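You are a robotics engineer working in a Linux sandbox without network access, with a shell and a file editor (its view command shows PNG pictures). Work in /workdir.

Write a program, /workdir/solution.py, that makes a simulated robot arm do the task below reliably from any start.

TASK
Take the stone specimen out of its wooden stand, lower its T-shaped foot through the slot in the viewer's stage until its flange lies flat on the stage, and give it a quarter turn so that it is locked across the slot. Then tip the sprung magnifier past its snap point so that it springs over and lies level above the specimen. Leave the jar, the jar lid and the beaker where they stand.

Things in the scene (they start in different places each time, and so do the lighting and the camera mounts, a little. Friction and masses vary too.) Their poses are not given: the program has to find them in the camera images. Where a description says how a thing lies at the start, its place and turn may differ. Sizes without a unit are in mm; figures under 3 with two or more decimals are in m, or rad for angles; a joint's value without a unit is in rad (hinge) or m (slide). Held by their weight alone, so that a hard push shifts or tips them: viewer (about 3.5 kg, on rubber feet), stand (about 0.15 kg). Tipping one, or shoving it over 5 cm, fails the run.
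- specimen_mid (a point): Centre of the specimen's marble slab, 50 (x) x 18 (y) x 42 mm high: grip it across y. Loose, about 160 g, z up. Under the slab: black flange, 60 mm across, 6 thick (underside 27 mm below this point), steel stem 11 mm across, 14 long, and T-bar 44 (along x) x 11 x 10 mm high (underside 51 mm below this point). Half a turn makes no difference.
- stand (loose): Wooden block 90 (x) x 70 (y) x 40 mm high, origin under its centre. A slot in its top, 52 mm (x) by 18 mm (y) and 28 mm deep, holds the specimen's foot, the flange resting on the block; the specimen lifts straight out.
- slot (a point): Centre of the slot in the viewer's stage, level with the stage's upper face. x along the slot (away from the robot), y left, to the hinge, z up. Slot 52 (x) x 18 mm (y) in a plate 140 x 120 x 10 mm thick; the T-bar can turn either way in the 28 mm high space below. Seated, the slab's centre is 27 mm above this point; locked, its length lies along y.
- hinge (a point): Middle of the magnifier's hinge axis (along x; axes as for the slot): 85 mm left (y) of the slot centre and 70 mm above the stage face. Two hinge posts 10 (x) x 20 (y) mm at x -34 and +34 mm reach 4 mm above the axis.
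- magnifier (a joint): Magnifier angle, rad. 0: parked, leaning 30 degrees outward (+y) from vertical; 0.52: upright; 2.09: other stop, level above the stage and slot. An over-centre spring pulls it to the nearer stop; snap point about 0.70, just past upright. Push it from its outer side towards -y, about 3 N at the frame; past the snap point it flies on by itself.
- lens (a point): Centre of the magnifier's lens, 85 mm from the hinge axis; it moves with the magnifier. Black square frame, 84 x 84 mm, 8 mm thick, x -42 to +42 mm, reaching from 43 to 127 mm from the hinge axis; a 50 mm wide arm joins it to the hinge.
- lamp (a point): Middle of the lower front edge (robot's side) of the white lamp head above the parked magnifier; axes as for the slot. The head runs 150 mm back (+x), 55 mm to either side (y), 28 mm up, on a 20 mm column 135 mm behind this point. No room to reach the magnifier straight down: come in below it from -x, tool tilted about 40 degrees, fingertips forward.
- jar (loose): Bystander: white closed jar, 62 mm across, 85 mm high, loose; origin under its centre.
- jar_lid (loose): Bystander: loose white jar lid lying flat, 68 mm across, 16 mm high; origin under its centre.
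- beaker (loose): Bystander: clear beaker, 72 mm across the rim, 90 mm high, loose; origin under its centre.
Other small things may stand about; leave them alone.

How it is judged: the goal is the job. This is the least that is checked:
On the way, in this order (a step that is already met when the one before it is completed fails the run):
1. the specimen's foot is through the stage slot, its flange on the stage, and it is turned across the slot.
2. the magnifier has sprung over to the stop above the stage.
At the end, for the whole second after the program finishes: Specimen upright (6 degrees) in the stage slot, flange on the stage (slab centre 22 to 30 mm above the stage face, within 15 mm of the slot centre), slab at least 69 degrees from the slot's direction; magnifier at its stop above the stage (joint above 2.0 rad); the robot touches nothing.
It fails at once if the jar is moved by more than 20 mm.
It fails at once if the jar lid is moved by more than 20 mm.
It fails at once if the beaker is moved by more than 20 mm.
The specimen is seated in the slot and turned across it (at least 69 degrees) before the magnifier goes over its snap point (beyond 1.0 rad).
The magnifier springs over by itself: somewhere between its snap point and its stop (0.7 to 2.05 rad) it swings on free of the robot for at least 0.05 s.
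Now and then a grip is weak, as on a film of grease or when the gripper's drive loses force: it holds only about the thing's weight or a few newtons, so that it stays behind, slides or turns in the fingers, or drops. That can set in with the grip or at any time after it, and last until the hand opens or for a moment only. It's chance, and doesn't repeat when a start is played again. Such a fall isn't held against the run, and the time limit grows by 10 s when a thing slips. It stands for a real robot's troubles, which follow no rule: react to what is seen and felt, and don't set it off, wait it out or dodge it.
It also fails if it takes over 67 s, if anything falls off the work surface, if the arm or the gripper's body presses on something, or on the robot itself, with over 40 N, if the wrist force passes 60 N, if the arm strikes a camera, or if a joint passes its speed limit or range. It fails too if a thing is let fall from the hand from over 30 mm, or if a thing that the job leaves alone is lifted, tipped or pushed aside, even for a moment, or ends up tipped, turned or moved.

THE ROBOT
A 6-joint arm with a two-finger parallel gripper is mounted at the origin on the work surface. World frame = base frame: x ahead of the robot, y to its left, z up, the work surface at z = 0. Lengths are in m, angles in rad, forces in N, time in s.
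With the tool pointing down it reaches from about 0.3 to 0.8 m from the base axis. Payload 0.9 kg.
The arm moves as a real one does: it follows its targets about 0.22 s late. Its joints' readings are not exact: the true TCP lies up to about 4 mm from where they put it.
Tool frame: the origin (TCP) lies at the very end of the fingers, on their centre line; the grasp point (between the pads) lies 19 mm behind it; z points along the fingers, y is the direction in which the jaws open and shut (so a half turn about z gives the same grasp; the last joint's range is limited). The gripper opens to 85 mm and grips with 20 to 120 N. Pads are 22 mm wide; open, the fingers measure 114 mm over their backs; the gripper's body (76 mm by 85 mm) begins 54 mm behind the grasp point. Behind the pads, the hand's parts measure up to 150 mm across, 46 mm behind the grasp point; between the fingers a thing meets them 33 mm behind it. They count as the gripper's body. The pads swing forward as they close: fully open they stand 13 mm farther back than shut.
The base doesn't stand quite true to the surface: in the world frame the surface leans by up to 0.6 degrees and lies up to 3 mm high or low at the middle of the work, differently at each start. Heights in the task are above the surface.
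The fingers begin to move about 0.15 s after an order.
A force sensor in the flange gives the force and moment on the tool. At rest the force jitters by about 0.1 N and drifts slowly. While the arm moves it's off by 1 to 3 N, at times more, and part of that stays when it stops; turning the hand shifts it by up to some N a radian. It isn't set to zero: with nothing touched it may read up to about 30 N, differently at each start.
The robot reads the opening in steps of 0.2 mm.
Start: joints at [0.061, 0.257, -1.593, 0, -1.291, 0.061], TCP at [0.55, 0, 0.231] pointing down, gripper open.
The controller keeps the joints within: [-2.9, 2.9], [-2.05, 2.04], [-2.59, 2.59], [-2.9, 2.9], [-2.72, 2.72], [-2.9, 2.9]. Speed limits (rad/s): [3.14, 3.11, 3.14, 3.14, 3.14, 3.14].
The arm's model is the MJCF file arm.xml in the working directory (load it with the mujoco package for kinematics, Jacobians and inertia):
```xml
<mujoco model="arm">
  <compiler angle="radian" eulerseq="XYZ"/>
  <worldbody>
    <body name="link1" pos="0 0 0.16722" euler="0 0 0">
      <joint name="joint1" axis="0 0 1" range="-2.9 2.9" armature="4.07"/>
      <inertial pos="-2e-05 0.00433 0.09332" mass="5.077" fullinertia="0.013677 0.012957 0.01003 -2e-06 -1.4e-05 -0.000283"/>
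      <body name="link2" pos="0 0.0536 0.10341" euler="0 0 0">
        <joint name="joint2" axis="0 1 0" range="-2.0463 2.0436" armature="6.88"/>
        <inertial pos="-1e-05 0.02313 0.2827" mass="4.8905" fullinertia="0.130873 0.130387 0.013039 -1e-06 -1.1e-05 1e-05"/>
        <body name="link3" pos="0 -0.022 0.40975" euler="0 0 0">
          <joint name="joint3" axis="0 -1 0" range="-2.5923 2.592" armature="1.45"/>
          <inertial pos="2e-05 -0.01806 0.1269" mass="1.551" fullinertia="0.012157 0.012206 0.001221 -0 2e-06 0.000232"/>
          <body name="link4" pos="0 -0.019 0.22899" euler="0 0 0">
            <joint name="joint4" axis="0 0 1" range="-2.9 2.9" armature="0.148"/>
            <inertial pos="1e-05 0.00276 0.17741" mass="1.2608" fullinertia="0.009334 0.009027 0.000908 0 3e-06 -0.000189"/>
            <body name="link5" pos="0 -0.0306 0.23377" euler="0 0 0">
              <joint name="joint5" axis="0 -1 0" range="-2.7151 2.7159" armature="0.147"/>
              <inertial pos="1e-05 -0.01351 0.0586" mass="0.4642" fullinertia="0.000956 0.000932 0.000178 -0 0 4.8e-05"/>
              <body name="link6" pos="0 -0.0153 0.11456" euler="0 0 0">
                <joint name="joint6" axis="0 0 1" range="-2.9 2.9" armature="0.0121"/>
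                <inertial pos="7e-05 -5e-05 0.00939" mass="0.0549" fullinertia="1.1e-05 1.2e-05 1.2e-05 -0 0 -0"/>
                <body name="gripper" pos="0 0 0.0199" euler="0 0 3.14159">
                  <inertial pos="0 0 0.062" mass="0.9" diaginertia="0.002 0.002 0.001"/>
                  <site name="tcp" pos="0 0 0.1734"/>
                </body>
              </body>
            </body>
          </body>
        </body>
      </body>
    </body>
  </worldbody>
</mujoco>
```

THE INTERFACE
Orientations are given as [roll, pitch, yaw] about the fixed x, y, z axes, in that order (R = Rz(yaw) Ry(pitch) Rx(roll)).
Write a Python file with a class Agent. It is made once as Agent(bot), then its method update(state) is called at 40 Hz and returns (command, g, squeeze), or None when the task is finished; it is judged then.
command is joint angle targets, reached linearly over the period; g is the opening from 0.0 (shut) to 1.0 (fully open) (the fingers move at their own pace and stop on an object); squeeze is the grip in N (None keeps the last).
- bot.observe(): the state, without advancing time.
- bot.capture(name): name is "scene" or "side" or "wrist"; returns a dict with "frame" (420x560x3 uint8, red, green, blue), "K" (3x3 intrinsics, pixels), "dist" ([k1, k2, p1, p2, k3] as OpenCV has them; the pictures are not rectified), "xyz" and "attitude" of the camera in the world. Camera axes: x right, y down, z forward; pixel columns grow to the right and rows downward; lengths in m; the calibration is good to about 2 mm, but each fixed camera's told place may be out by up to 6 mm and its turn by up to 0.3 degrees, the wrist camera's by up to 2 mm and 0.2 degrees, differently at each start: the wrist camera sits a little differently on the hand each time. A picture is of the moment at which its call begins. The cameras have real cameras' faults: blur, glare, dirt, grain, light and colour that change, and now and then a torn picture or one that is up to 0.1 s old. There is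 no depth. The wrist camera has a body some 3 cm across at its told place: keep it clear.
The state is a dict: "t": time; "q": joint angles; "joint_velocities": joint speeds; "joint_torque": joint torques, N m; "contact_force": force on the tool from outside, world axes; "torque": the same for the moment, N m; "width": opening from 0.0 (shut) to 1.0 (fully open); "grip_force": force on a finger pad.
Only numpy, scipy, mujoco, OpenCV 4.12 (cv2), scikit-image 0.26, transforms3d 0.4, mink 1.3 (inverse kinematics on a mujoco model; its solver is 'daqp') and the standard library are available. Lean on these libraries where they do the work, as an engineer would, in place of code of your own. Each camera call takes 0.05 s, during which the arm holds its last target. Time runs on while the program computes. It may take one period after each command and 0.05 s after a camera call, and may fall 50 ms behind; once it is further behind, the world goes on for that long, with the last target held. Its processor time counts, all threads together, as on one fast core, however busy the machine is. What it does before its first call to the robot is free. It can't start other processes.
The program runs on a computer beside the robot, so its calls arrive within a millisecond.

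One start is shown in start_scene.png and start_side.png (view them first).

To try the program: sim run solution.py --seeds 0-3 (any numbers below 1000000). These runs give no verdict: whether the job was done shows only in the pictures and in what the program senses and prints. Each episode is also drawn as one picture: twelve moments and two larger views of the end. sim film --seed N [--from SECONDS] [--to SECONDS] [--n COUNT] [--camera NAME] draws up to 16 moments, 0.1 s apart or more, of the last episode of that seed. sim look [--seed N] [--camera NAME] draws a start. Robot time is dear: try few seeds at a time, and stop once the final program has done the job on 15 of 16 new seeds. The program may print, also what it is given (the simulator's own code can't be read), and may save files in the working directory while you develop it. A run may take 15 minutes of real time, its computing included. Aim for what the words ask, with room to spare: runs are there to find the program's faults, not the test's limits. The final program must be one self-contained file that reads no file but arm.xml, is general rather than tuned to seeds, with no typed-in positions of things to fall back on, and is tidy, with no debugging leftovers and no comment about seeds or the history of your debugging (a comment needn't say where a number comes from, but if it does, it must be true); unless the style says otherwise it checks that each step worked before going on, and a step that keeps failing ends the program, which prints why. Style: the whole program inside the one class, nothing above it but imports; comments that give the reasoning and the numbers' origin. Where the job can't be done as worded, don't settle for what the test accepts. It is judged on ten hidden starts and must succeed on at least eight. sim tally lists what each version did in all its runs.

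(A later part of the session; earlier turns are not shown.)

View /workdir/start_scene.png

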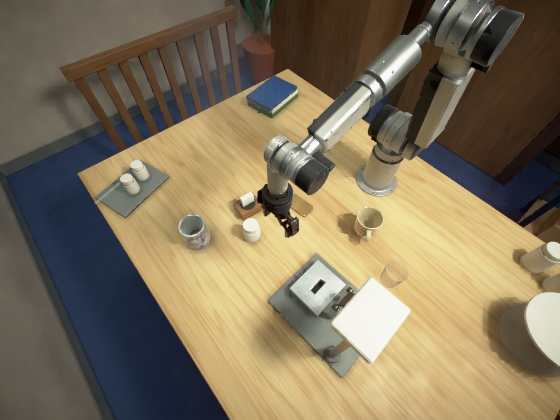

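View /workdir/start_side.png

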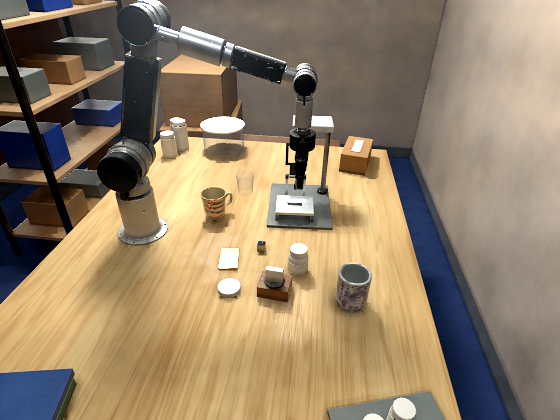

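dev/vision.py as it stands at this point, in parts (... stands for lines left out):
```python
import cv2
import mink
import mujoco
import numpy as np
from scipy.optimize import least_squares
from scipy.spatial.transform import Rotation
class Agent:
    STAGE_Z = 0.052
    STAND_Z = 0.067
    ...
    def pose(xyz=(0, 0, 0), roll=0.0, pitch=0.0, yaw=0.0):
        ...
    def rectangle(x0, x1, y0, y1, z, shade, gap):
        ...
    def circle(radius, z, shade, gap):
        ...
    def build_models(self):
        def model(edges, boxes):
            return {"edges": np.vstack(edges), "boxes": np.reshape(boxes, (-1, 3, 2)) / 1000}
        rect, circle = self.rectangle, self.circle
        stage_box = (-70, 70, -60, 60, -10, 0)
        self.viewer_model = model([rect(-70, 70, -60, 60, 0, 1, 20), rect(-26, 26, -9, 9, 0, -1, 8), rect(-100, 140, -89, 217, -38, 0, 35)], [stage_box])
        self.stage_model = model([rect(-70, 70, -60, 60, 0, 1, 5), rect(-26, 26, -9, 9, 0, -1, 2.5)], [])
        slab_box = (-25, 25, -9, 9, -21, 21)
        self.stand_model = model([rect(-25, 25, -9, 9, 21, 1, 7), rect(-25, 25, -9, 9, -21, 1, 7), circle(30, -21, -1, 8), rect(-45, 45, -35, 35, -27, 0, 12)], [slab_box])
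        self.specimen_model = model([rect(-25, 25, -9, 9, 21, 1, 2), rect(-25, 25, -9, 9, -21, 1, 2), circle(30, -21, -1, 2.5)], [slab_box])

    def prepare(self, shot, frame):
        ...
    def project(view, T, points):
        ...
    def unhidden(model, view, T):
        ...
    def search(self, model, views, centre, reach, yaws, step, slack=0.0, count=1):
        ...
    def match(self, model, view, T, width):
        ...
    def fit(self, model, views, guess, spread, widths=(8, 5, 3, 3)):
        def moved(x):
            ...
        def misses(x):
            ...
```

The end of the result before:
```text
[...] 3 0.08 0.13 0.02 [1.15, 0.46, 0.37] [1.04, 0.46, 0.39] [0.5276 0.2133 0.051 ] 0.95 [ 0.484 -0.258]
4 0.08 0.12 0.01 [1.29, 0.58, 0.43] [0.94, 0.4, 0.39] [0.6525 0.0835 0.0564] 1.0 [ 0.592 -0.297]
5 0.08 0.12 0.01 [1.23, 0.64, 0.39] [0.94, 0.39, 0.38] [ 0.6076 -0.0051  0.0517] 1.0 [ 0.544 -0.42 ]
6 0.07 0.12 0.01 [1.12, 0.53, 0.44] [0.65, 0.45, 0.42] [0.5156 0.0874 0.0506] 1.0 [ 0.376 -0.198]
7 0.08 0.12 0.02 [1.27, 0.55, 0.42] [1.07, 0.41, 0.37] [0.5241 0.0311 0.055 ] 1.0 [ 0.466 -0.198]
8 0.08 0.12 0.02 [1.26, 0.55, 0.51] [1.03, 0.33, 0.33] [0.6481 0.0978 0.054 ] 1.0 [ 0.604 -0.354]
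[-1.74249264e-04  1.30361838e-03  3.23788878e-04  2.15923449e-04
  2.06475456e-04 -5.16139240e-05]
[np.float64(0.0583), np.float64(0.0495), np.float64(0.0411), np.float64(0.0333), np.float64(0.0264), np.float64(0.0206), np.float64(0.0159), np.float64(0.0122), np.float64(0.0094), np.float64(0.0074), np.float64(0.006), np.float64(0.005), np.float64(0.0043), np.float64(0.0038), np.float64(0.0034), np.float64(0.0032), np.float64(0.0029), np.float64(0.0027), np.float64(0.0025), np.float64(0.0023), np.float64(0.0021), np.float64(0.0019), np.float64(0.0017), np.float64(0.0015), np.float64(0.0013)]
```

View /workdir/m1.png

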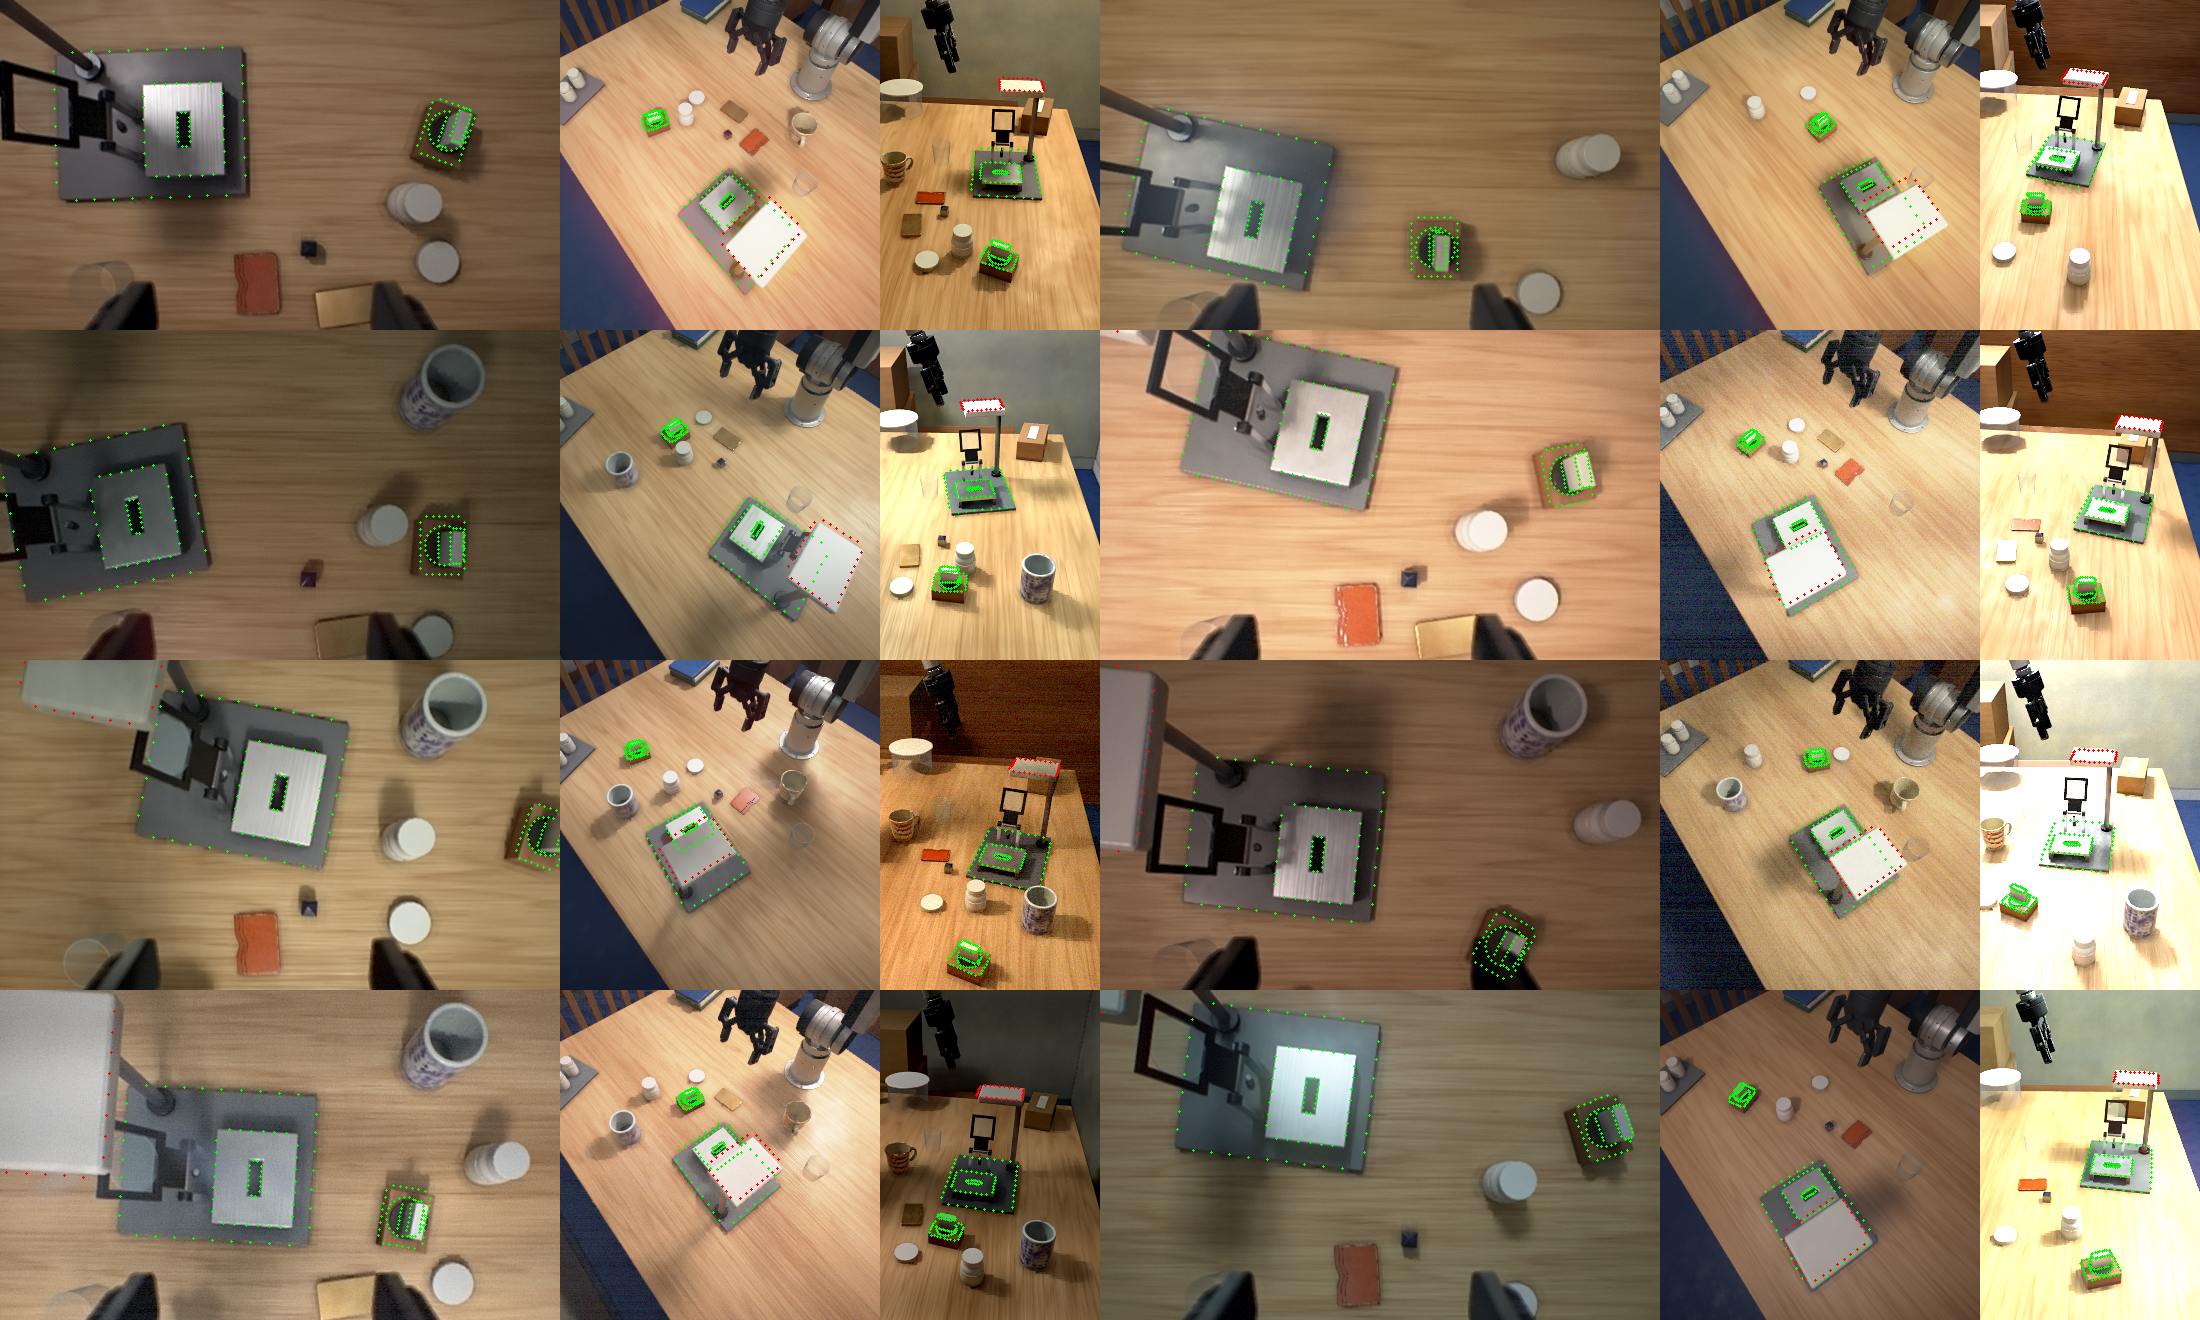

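```bash
cd /workdir; cat > dev/motion.py <<'E'

    class Failure(Exception):
        pass

    class Dropped(Exception):
        pass

    PERIOD = 0.025
    GRIP = 70.0
    AJAR = 0.55

    def __init__(self, bot):
        cv2.setNumThreads(1)
        self.bot = bot
        self.arm = mink.Configuration(mujoco.MjModel.from_xml_path("arm.xml"))
        self.ik_task = mink.FrameTask("tcp", "site", position_cost=1.0, orientation_cost=0.3)
        self.ik_limits = [mink.ConfigurationLimit(self.arm.model, min_distance_from_limits=0.03)]
        self.build_models()
        self.down = self.pose(roll=np.pi)
        self.opening = 1.0
        self.holding = False
        self.forces = []
        self.script = self.job()

    def update(self, state):
        self.state = state
        self.forces = self.forces[-7:] + [np.array(state["contact_force"])]
        try:
            next(self.script)
        except StopIteration:
            return None
        except self.Failure as why:
            print(f"Stopped at {state['t']:.1f} s: {why}")
            return None
        return self.q, self.opening, self.GRIP

    def note(self, text):
        print(f"{self.state['t']:5.1f} s  {text}")

    def tool(self, q=None):
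        self.arm.update(self.state["q"] if q is None else q)
        return self.arm.get_transform_frame_to_world("tcp", "site").as_matrix()

    def aim(self, T):
        self.arm.update(self.q)
        self.ik_task.set_target(mink.SE3.from_matrix(T))
        for _ in range(2):
            velocity = mink.solve_ik(self.arm, [self.ik_task], 1.0, "daqp", damping=1e-6, limits=self.ik_limits)
            self.arm.integrate_inplace(velocity, 1.0)
        step = self.arm.q - self.q
        self.q = self.q + step / max(1.0, np.abs(step).max() / (2.2 * self.PERIOD))
        self.target = T

    def tick(self):
        yield
        if self.holding and self.state["width"] * 0.085 < 0.010:
            self.holding = False
            raise self.Dropped

    def wait(self, seconds):
        for _ in range(round(seconds / self.PERIOD)):
            yield from self.tick()

    def settle(self, within=0.0008):
        for _ in range(40):
            yield from self.tick()
            error = np.linalg.norm(self.tool()[:3, 3] - self.target[:3, 3])
            if error < within and np.abs(self.state["joint_velocities"]).max() < 0.02:
                return

    def move(self, goal, speed=0.25, spin=1.0, limit=25.0, steady=False, rest=None):
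        start = self.target
        shift = goal[:3, 3] - start[:3, 3]
        turn = Rotation.from_matrix(goal[:3, :3] @ start[:3, :3].T).as_rotvec()
        seconds = max(np.linalg.norm(shift) / speed, np.linalg.norm(turn) / spin)
        ticks = int(np.hypot(seconds, 0.0 if steady else 0.4) / self.PERIOD) + 1
        rest = np.mean(self.forces, axis=0) if rest is None else rest
        for k in range(1, ticks + 1 + 10 * steady):
            u = min(k / ticks, 1.0)
            u = u if steady else u ** 3 * (10 - 15 * u + 6 * u * u)
            T = np.eye(4)
            T[:3, :3] = Rotation.from_rotvec(u * turn).as_matrix() @ start[:3, :3]
            T[:3, 3] = start[:3, 3] + u * shift
            self.aim(T)
            yield from self.tick()
            if np.linalg.norm(np.mean(self.forces[-2:], axis=0) - rest) > limit:
                self.aim(self.tool())
                return False
        return True

    def travel(self, goal, **pace):
        if not (yield from self.move(goal, **pace)):
            raise self.Failure("the hand ran into something")

    def raised(self, height):
        return self.pose((0, 0, height)) @ self.target

    def at_height(self, T, z):
        return self.pose((0, 0, z - T[2, 3])) @ T

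    def cross_to(self, goal, clear=0.18):
        z = max(clear, goal[2, 3])
        if self.target[2, 3] < clear - 0.005:
            yield from self.travel(self.at_height(self.target, clear))
        yield from self.travel(self.at_height(goal, z))
        if goal[2, 3] < z - 0.001:
            yield from self.travel(goal)
        yield from self.settle()

    def set_fingers(self, opening):
        self.opening = opening
        yield from self.wait(0.3)
        for _ in range(60):
            before = self.state["width"]
            yield from self.wait(0.075)
            if abs(self.state["width"] - before) < 0.004:
                return

    def look(self, camera="wrist", count=3):
        hand = self.tool(self.bot.observe()["q"])
        shots = [self.bot.capture(camera) for _ in range(count)]
        frames = [shot["frame"] for shot in shots]
        if count == 3:
            frames = [np.maximum(np.minimum(frames[0], frames[1]), np.minimum(np.maximum(frames[0], frames[1]), frames[2]))]
        return dict(self.prepare(shots[0], frames[0]), hand=hand)

    def job(self):
        self.q = np.array(self.state["q"])
        self.target = self.tool()
        viewers, stands = yield from self.survey()
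        yield from self.locate_slot(viewers)
        specimen = yield from self.locate_specimen(stands)
        yield from self.pick(specimen)
        yield from self.insert()
        yield from self.lock()
        yield from self.tip_magnifier()

    def survey(self):
        yield from self.travel(self.pose((0.45, 0, 0.46), pitch=-0.32) @ self.down)
        yield from self.settle(0.003)
        views = [self.look(camera) for camera in ("scene", "side", "wrist")]
        reach = (0.28, 0.55)
        viewers = self.search(self.viewer_model, views, (0.55, 0, self.STAGE_Z), reach, np.radians(np.arange(-60, 61, 4)), 0.005, 0.005, 2)
        stands = self.search(self.stand_model, views, (0.55, 0, self.STAND_Z), reach, np.radians(np.arange(-90, 90, 10)), 0.003, 0.006, 3)
        self.overview = views[-1]
        return viewers, stands

    def locate_slot(self, candidates):
        spread = np.array([0.01, 0.01, 0.003, 0.004, 0.004, 0.1])
        for guess, _ in candidates:
            guess, quality = self.fit(self.stage_model, [self.overview], guess, spread)
            if quality < 0.4:
                continue
            yield from self.cross_to(guess @ self.pose((0, 0, 0.13)) @ self.down)
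            self.slot_view = self.look()
            self.slot, quality = self.fit(self.stage_model, [self.slot_view], guess, spread, (12, 8, 4, 3))
            self.note(f"slot at {self.slot[:3, 3].round(4)}, edges matched {quality:.2f}")
            if quality > 0.5:
                return
        raise self.Failure("the viewer's slot was not found")

    def locate_specimen(self, candidates):
        for guess, _ in candidates:
            yield from self.cross_to(guess @ self.pose((0, 0, 0.085)) @ self.down)
            view = self.look()
            yaw = np.arctan2(guess[1, 0], guess[0, 0])
            guess, _ = self.search(self.stand_model, [view], guess[:3, 3], (0.03, 0.03), yaw + np.radians(np.arange(-30, 31, 3)), 0.0015)[0]
            specimen, quality = self.fit(self.specimen_model, [view], guess, np.array([0.005, 0.005, 0.003, 0.005, 0.005, 0.1]))
            self.note(f"specimen at {specimen[:3, 3].round(4)}, edges matched {quality:.2f}")
            if quality > 0.45:
                return specimen
        raise self.Failure("the specimen was not found")

    def measure_grip(self, view):
        spread = np.array([0.005, 0.002, 0.005, 0.004, 0.03, 0.004])
        seen, quality = self.fit(self.held_model, [view], view["hand"] @ self.grip, spread)
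        grip = np.linalg.inv(view["hand"]) @ seen
        self.note(f"grip {(grip[:3,3]*1000).round(1)} {Rotation.from_matrix((grip@self.down)[:3,:3]).as_rotvec(degrees=True).round(1)} {quality:.2f}")
        self.grip = grip

    def pick(self, specimen):
        self.opening = self.AJAR
        grasp = specimen @ self.pose((0, 0, -0.012)) @ self.down
        yield from self.travel(self.pose((0, 0, 0.045)) @ grasp)
        yield from self.settle()
        yield from self.travel(grasp, speed=0.06, limit=10)
        yield from self.settle()
        yield from self.set_fingers(0.0)
        self.holding = True
        self.grip = np.linalg.inv(self.tool()) @ specimen
        self.measure_grip(self.look())
        yield from self.travel(self.raised(0.035), speed=0.05)
        yield from self.settle(0.002)
        self.measure_grip(self.look())

    def hand_for(self, height, turn=0.0, aside=(0, 0)):
        return self.slot @ self.pose((*aside, 0.027 + height), yaw=turn) @ np.linalg.inv(self.grip)

    def insert(self):
        yield from self.cross_to(self.hand_for(0.036))
        view = self.look()
        self.measure_grip(view)
        seen, quality = self.fit(self.stage_model, [view], self.slot, np.array([0.01, 0.01, 0.003, 0.004, 0.004, 0.1]))
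        self.note(f"slot again {(np.linalg.inv(self.slot)@seen)[:3,3].round(4)} {quality:.2f}")
        yield from self.travel(self.hand_for(0.031))
        yield from self.settle()
        free = yield from self.move(self.hand_for(-0.005), speed=0.012, limit=5, steady=True)
        self.note(f"free {free} height {(np.linalg.inv(self.slot) @ self.tool() @ self.grip)[2, 3] - 0.027:.4f}")
        self.seat = (np.linalg.inv(self.slot) @ self.tool() @ self.grip)[2, 3] - 0.027
        if self.seat > 0.01:
            raise self.Failure("blocked")

    def lock(self):
        yield from self.travel(self.hand_for(self.seat + 0.0007))
        yield from self.settle()
        yield from self.travel(self.hand_for(self.seat + 0.0007, -np.pi / 2), spin=0.8)
        yield from self.settle()
        self.measure_grip(self.look())
        self.holding = False
        yield from self.set_fingers(self.AJAR)
        yield from self.travel(self.raised(0.09))
        yield from self.settle()
        view = self.look()
        seen, quality = self.fit(self.specimen_model, [view], self.slot @ self.pose((0, 0, 0.027), yaw=-np.pi / 2), np.array([0.005, 0.005, 0.003, 0.005, 0.005, 0.1]))
        self.note(f"placed {(np.linalg.inv(self.slot)@seen)[:3,3].round(4)} {quality:.2f}")

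    def tip_magnifier(self):
        def at(x, y, z):
            return self.slot @ self.pose((x, y, z), pitch=-np.radians(48)) @ self.down
        self.opening = 0.0
        yield from self.travel(at(-0.10, 0.0, 0.15))
        yield from self.travel(at(-0.09, 0.165, 0.15))
        yield from self.travel(at(-0.028, 0.165, 0.135), speed=0.1, limit=10)
        yield from self.settle(0.002)
        self.look(); self.look("side")
        yield from self.travel(at(-0.028, 0.075, 0.14), speed=0.06, limit=15)
        yield from self.wait(0.4)
        yield from self.travel(at(-0.10, 0.04, 0.17))
        yield from self.settle(0.002)
        self.look(); self.look("side"); self.look("scene")
E
python - <<'E'
s=open('dev/vision.py').read()
s=s.replace("circle(30, -21, -1, 2.5)], [slab_box])\n","circle(30, -21, -1, 2.5)], [slab_box])\n        self.held_model = model([self.specimen_model['edges']], [slab_box, (-11, 11, 8, 30, -12, 40), (-11, 11, -30, -8, -12, 40)])\n")
open('solution.py','w').write(s+open('dev/motion.py').read())
E
cat > dev/hook.py <<'E'

import pickle, os, time
_Base = Agent
class Agent(_Base):
    def __init__(s, bot):
        s.V=[]; s.L=[]; s.F=[]; s.tag=f"{time.time()%100000:.0f}_{np.random.default_rng(int.from_bytes(os.urandom(4),'big')).integers(1000)}"
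        super().__init__(bot)
    def prepare(s, shot, frame):
        v=super().prepare(shot, frame); v['id']=len(s.V); s.V.append(dict(shot,frame=frame,t=s.state['t'],hand=s.tool())); return v
    def fit(s, model, views, guess, *a, **k):
        r=super().fit(model, views, guess, *a, **k); s.F.append((model,[v['id'] for v in views],guess,r)); return r
    def update(s, st):
        try: r=super().update(st)
        except Exception:
            import traceback; print(traceback.format_exc()); r=None
        s.L.append(dict(st,tcp=s.tool(),target=s.target))
        if r is None or st['t']>76:
            pickle.dump((s.V,s.L,s.F),open(f'data/r{s.tag}.pkl','wb')); print('log',s.tag); return None
        return r
E
cat > dev/run.sh <<'E'
cat solution.py dev/hook.py $2 > dev/traced.py; sim run dev/traced.py --seeds $1
E
cat > dev/view.py <<'E'
import sys,pickle,glob; sys.path.insert(0,'.')
from solution import *
A=Agent(None)
V,L,F=pickle.load(open(glob.glob(f'data/r*{sys.argv[1]}.pkl')[0],'rb'))
I=[]
for i,c in enumerate(V):
    im=c['frame'][...,::-1].copy(); v=A.prepare(c,c['frame']); best={}
    for m,ids,g,r in F:
        if i in ids and r[1]>=best.get(id(m),(0,(0,-1)))[1][1]: best[id(m)]=(m,r)
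    for m,r in best.values():
        for u in A.project(v,r[0],A.unhidden(m,v,r[0])[:,:3]):
            u=np.rint(u).astype(int)
            if 0<=u[0]<560 and 0<=u[1]<420: im[u[1],u[0]]=(0,255,0)
    cv2.putText(im,f"{i} {c['t']:.1f} "+' '.join('%.2f'%r[1] for m,r in best.values()),(5,20),0,.6,(0,255,255),2); I.append(im)
I=I[int(sys.argv[2]) if len(sys.argv)>2 else 3:][:16]
while len(I)%4: I.append(I[0]*0)
cv2.imwrite('m1.png',np.vstack([np.hstack(I[i:i+4]) for i in range(0,len(I),4)]))
try:
    import matplotlib; matplotlib.use('Agg'); import matplotlib.pyplot as P
    t=[s['t'] for s in L]; f,a=P.subplots(4,figsize=(16,9),sharex=True)
    a[0].plot(t,[s['contact_force']-L[0]['contact_force'] for s in L]); a[1].plot(t,[s['torque']-L[0]['torque'] for s in L]); a[2].plot(t,[[s['grip_force'],s['width']*85] for s in L]); a[3].plot(t,[s['tcp'][2,3] for s in L]);a[3].plot(t,[s['target'][2,3] for s in L])
    [x.grid() for x in a]; P.tight_layout(); P.savefig('m2.png')
except ImportError: print('no mpl')
E
sh dev/run.sh 0
```

```text
seed 0: ran (31.82 s, 0.34 s of it while the program computed)
  peaks (forces smoothed over 0.04 s; joint_speed as a share of its limit): {'wrist_N': 9.66, 'joint_speed': 0.44}
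  printed:
      4.1 s  slot at [0.6559 0.0845 0.0543], edges matched 0.89
      6.7 s  specimen at [ 0.5942 -0.2993  0.0672], edges matched 0.94
      9.3 s  grip [  0.3   0.7 -11.4] [ 0.7 -2.   0.1] 0.75
     10.5 s  grip [  0.2   0.9 -11.3] [ 0.1 -2.3  0.1] 0.81
     13.9 s  grip [  0.2   0.9 -11.2] [ 0.1 -2.4  0.2] 0.78
     13.9 s  slot again [ 0.0002  0.0003 -0.0003] 0.56
     17.5 s  free False height -0.0012
     21.5 s  grip [ -0.1   1.3 -11. ] [ 0.1 -2.   0. ] 0.72
     23.2 s  placed [-0.0007 -0.0005  0.0219] 0.91
    log 17379_707
seed 0 drawn, picture: /workdir/pics/film_10_0.png
1 run
```

```bash
cd /workdir; python dev/view.py 707
```

View /workdir/m1.png

View /workdir/pics/film_10_0.png

```text
no mpl
```

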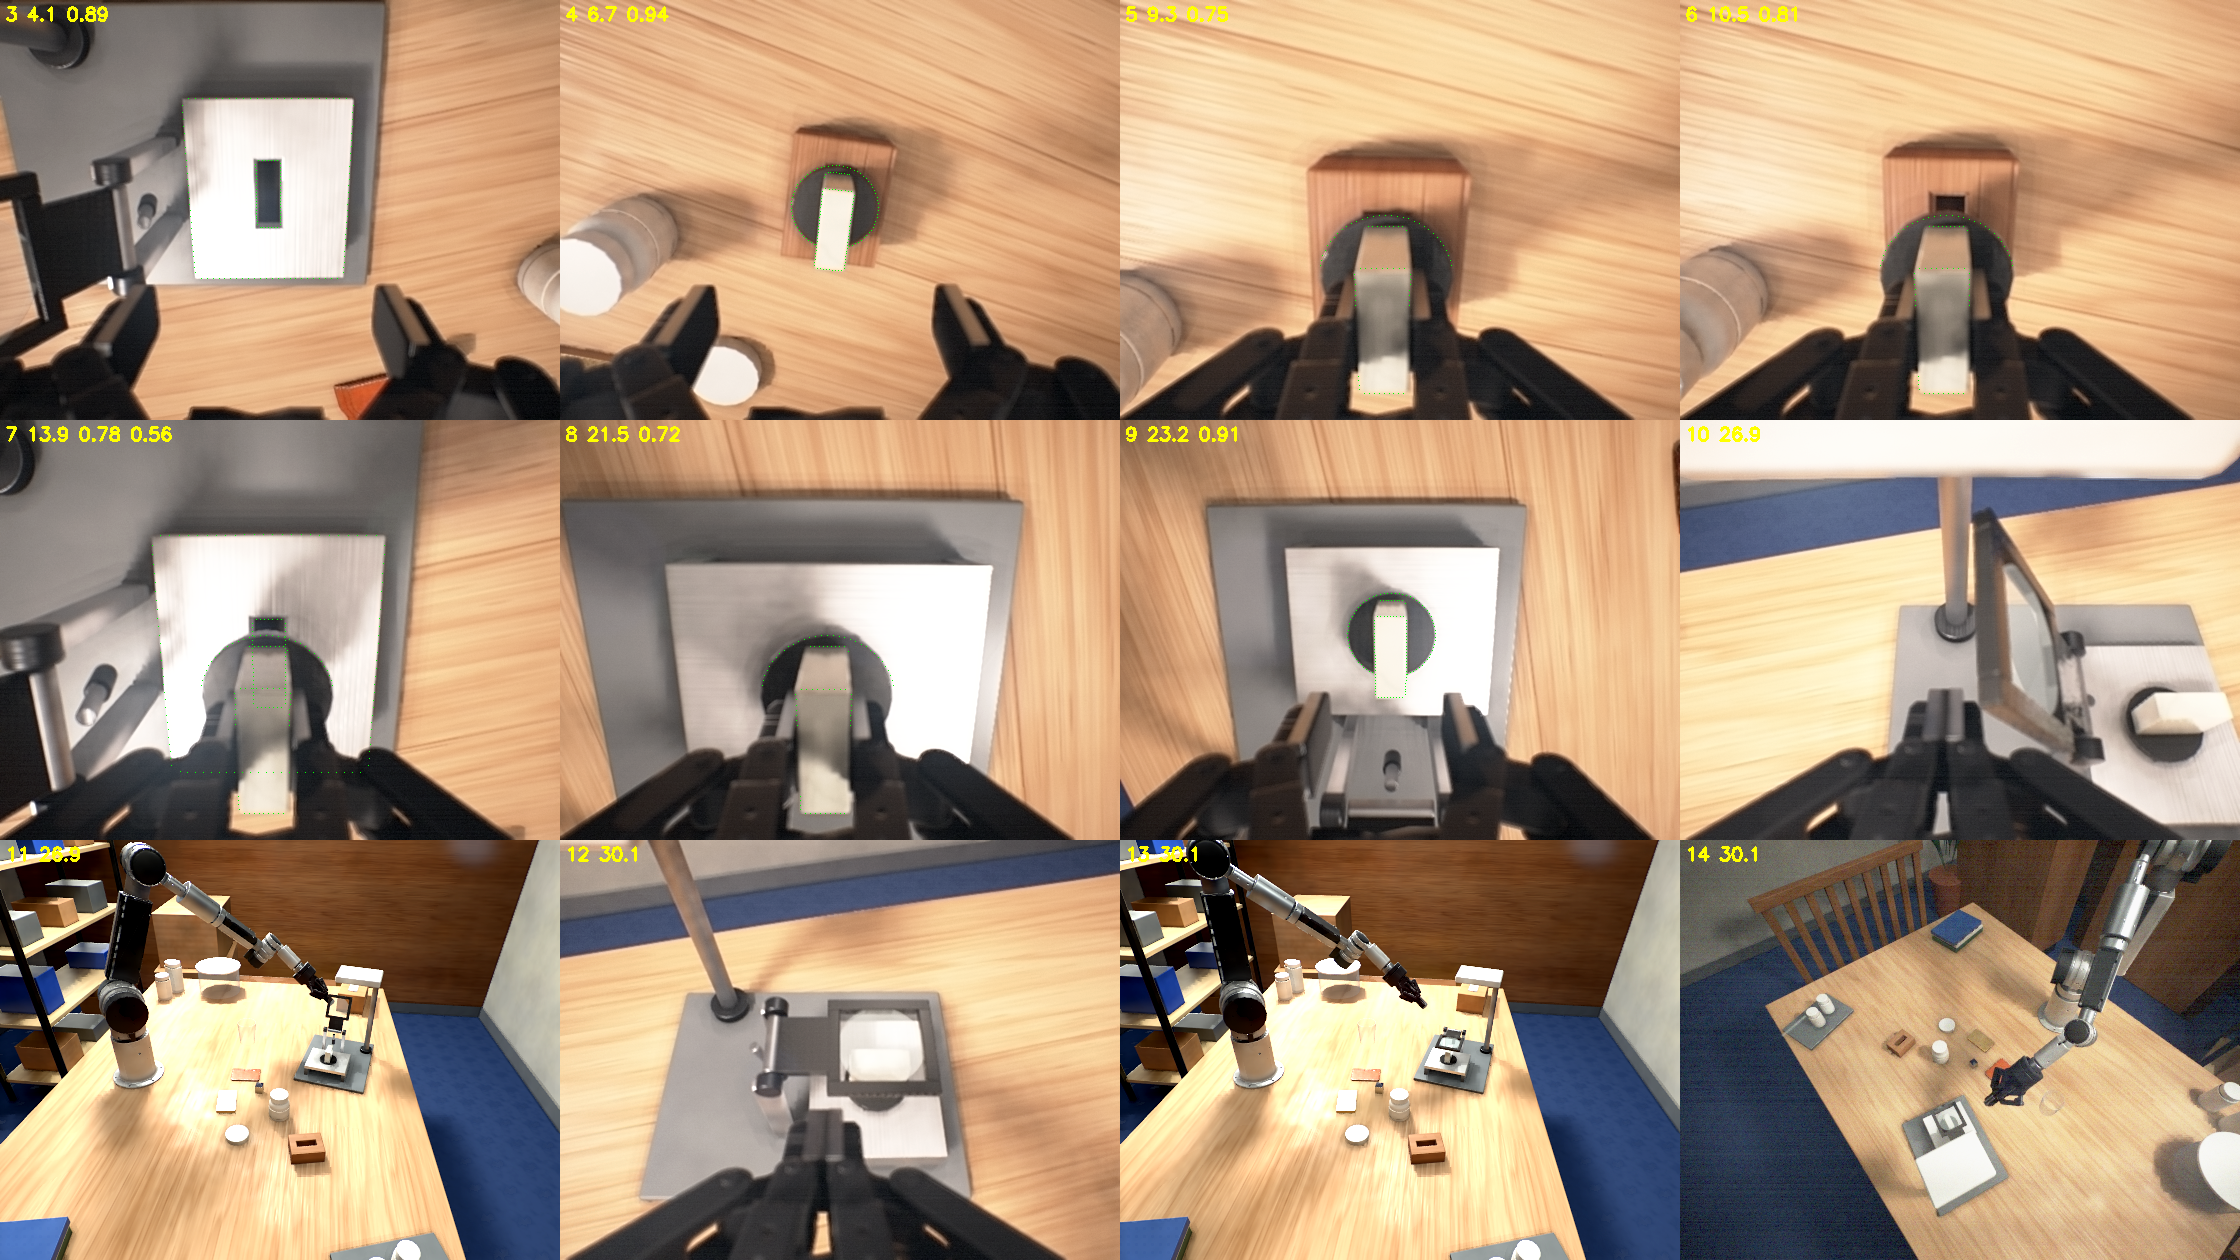

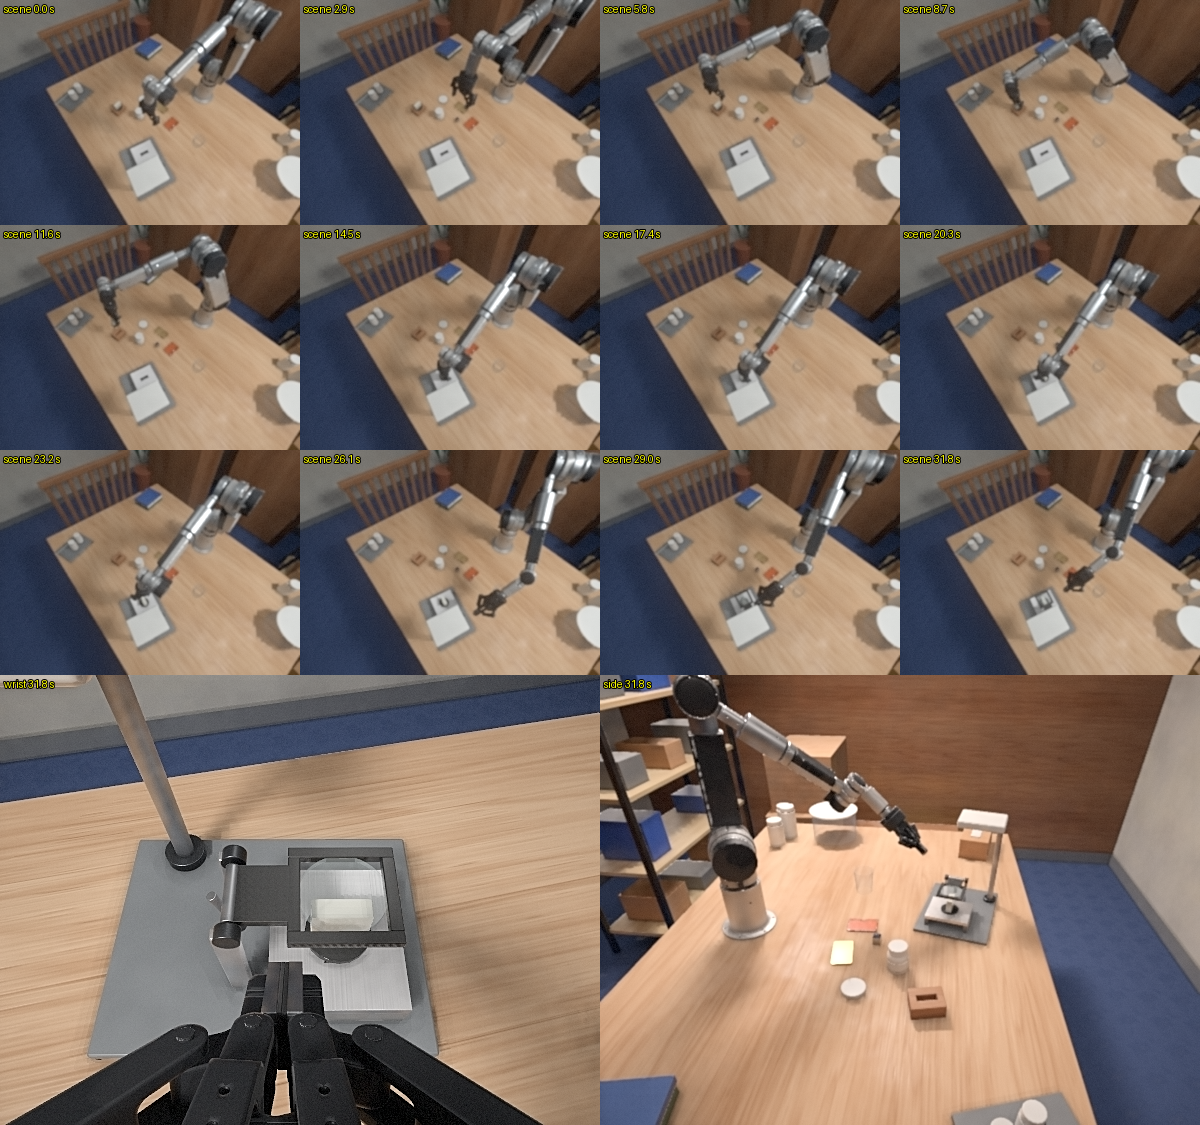

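```bash
cd /workdir; cat > dev/zoom.py <<'E'
import sys,pickle,glob; sys.path.insert(0,'.')
from solution import *
A=Agent(None)
V,L,F=pickle.load(open(glob.glob(f'data/r*{sys.argv[1]}.pkl')[0],'rb'))
I=[]
for i in map(int,sys.argv[2:]):
    c=V[i]; v=A.prepare(c,c['frame']); m,_,g,r=[f for f in F if i in f[1]][0]
    U=A.project(v,r[0],A.unhidden(m,v,r[0])[:,:3]); ce=np.rint((U.min(0)+U.max(0))/2).astype(int); h=int(np.ptp(U,axis=0).max()/2+12)
    s=640/(2*h); M=np.array([[s,0,320-s*ce[0]],[0,s,320-s*ce[1]]])
    im=cv2.warpAffine(c['frame'][...,::-1].copy(),M,(640,640),flags=cv2.INTER_CUBIC)
    for u in U: cv2.circle(im,tuple(np.rint(M@[*u,1]).astype(int)),1,(0,255,0),-1)
    I.append(im)
cv2.imwrite('m1.png',np.hstack(I))
E
python dev/zoom.py 707 4 6 9
cat > dev/plot.py <<'E'
import sys,pickle,glob,cv2,numpy as np
V,L,F=pickle.load(open(glob.glob(f'data/r*{sys.argv[1]}.pkl')[0],'rb'))
if len(sys.argv)>2: L0=L[0]; L=[s for s in L if float(sys.argv[2])<=s['t']<=float(sys.argv[3])]
t=np.array([s['t'] for s in L]); P=[]
for name,Y in [('F',[s['contact_force']-L[0]['contact_force'] for s in L]),('M',[s['torque']-L[0]['torque'] for s in L]),('grip,width',[[s['grip_force'],s['width']*85] for s in L]),('err mm',[(s['tcp']-s['target'])[:3,3].clip(-.005,.005)*1000 for s in L]),('q',[s['q'] for s in L])]:
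    Y=np.array(Y); im=np.full((220,1700,3),255,np.uint8); lo,hi=Y.min(),Y.max()+1e-9
    X=lambda t_:60+(t_-t[0])/(t[-1]-t[0])*1630
    for k in range(int(t[0])+1,int(t[-1])+1): cv2.line(im,(int(X(k)),0),(int(X(k)),220),(225,)*3); cv2.putText(im,str(k),(int(X(k)),217),0,.35,(0,0,0))
    for v in np.linspace(lo,hi,5): y=int(205-(v-lo)/(hi-lo)*195); cv2.line(im,(60,y),(1700,y),(225,)*3); cv2.putText(im,'%.2f'%v,(0,y+4),0,.4,(0,0,0))
    for y,c in zip(Y.T,[(0,0,255),(0,160,0),(255,0,0),(0,160,200),(200,0,200),(0,0,0)]): cv2.polylines(im,[np.c_[X(t),205-(y-lo)/(hi-lo)*195].astype(np.int32)],False,c,1,cv2.LINE_AA)
    cv2.putText(im,name,(70,20),0,.6,(0,0,0)); P.append(im)
cv2.imwrite('m2.png',np.vstack(P))
E
python dev/plot.py 707; sed -i '/^try:/,$d' dev/view.py
```

View /workdir/m1.png

View /workdir/m2.png

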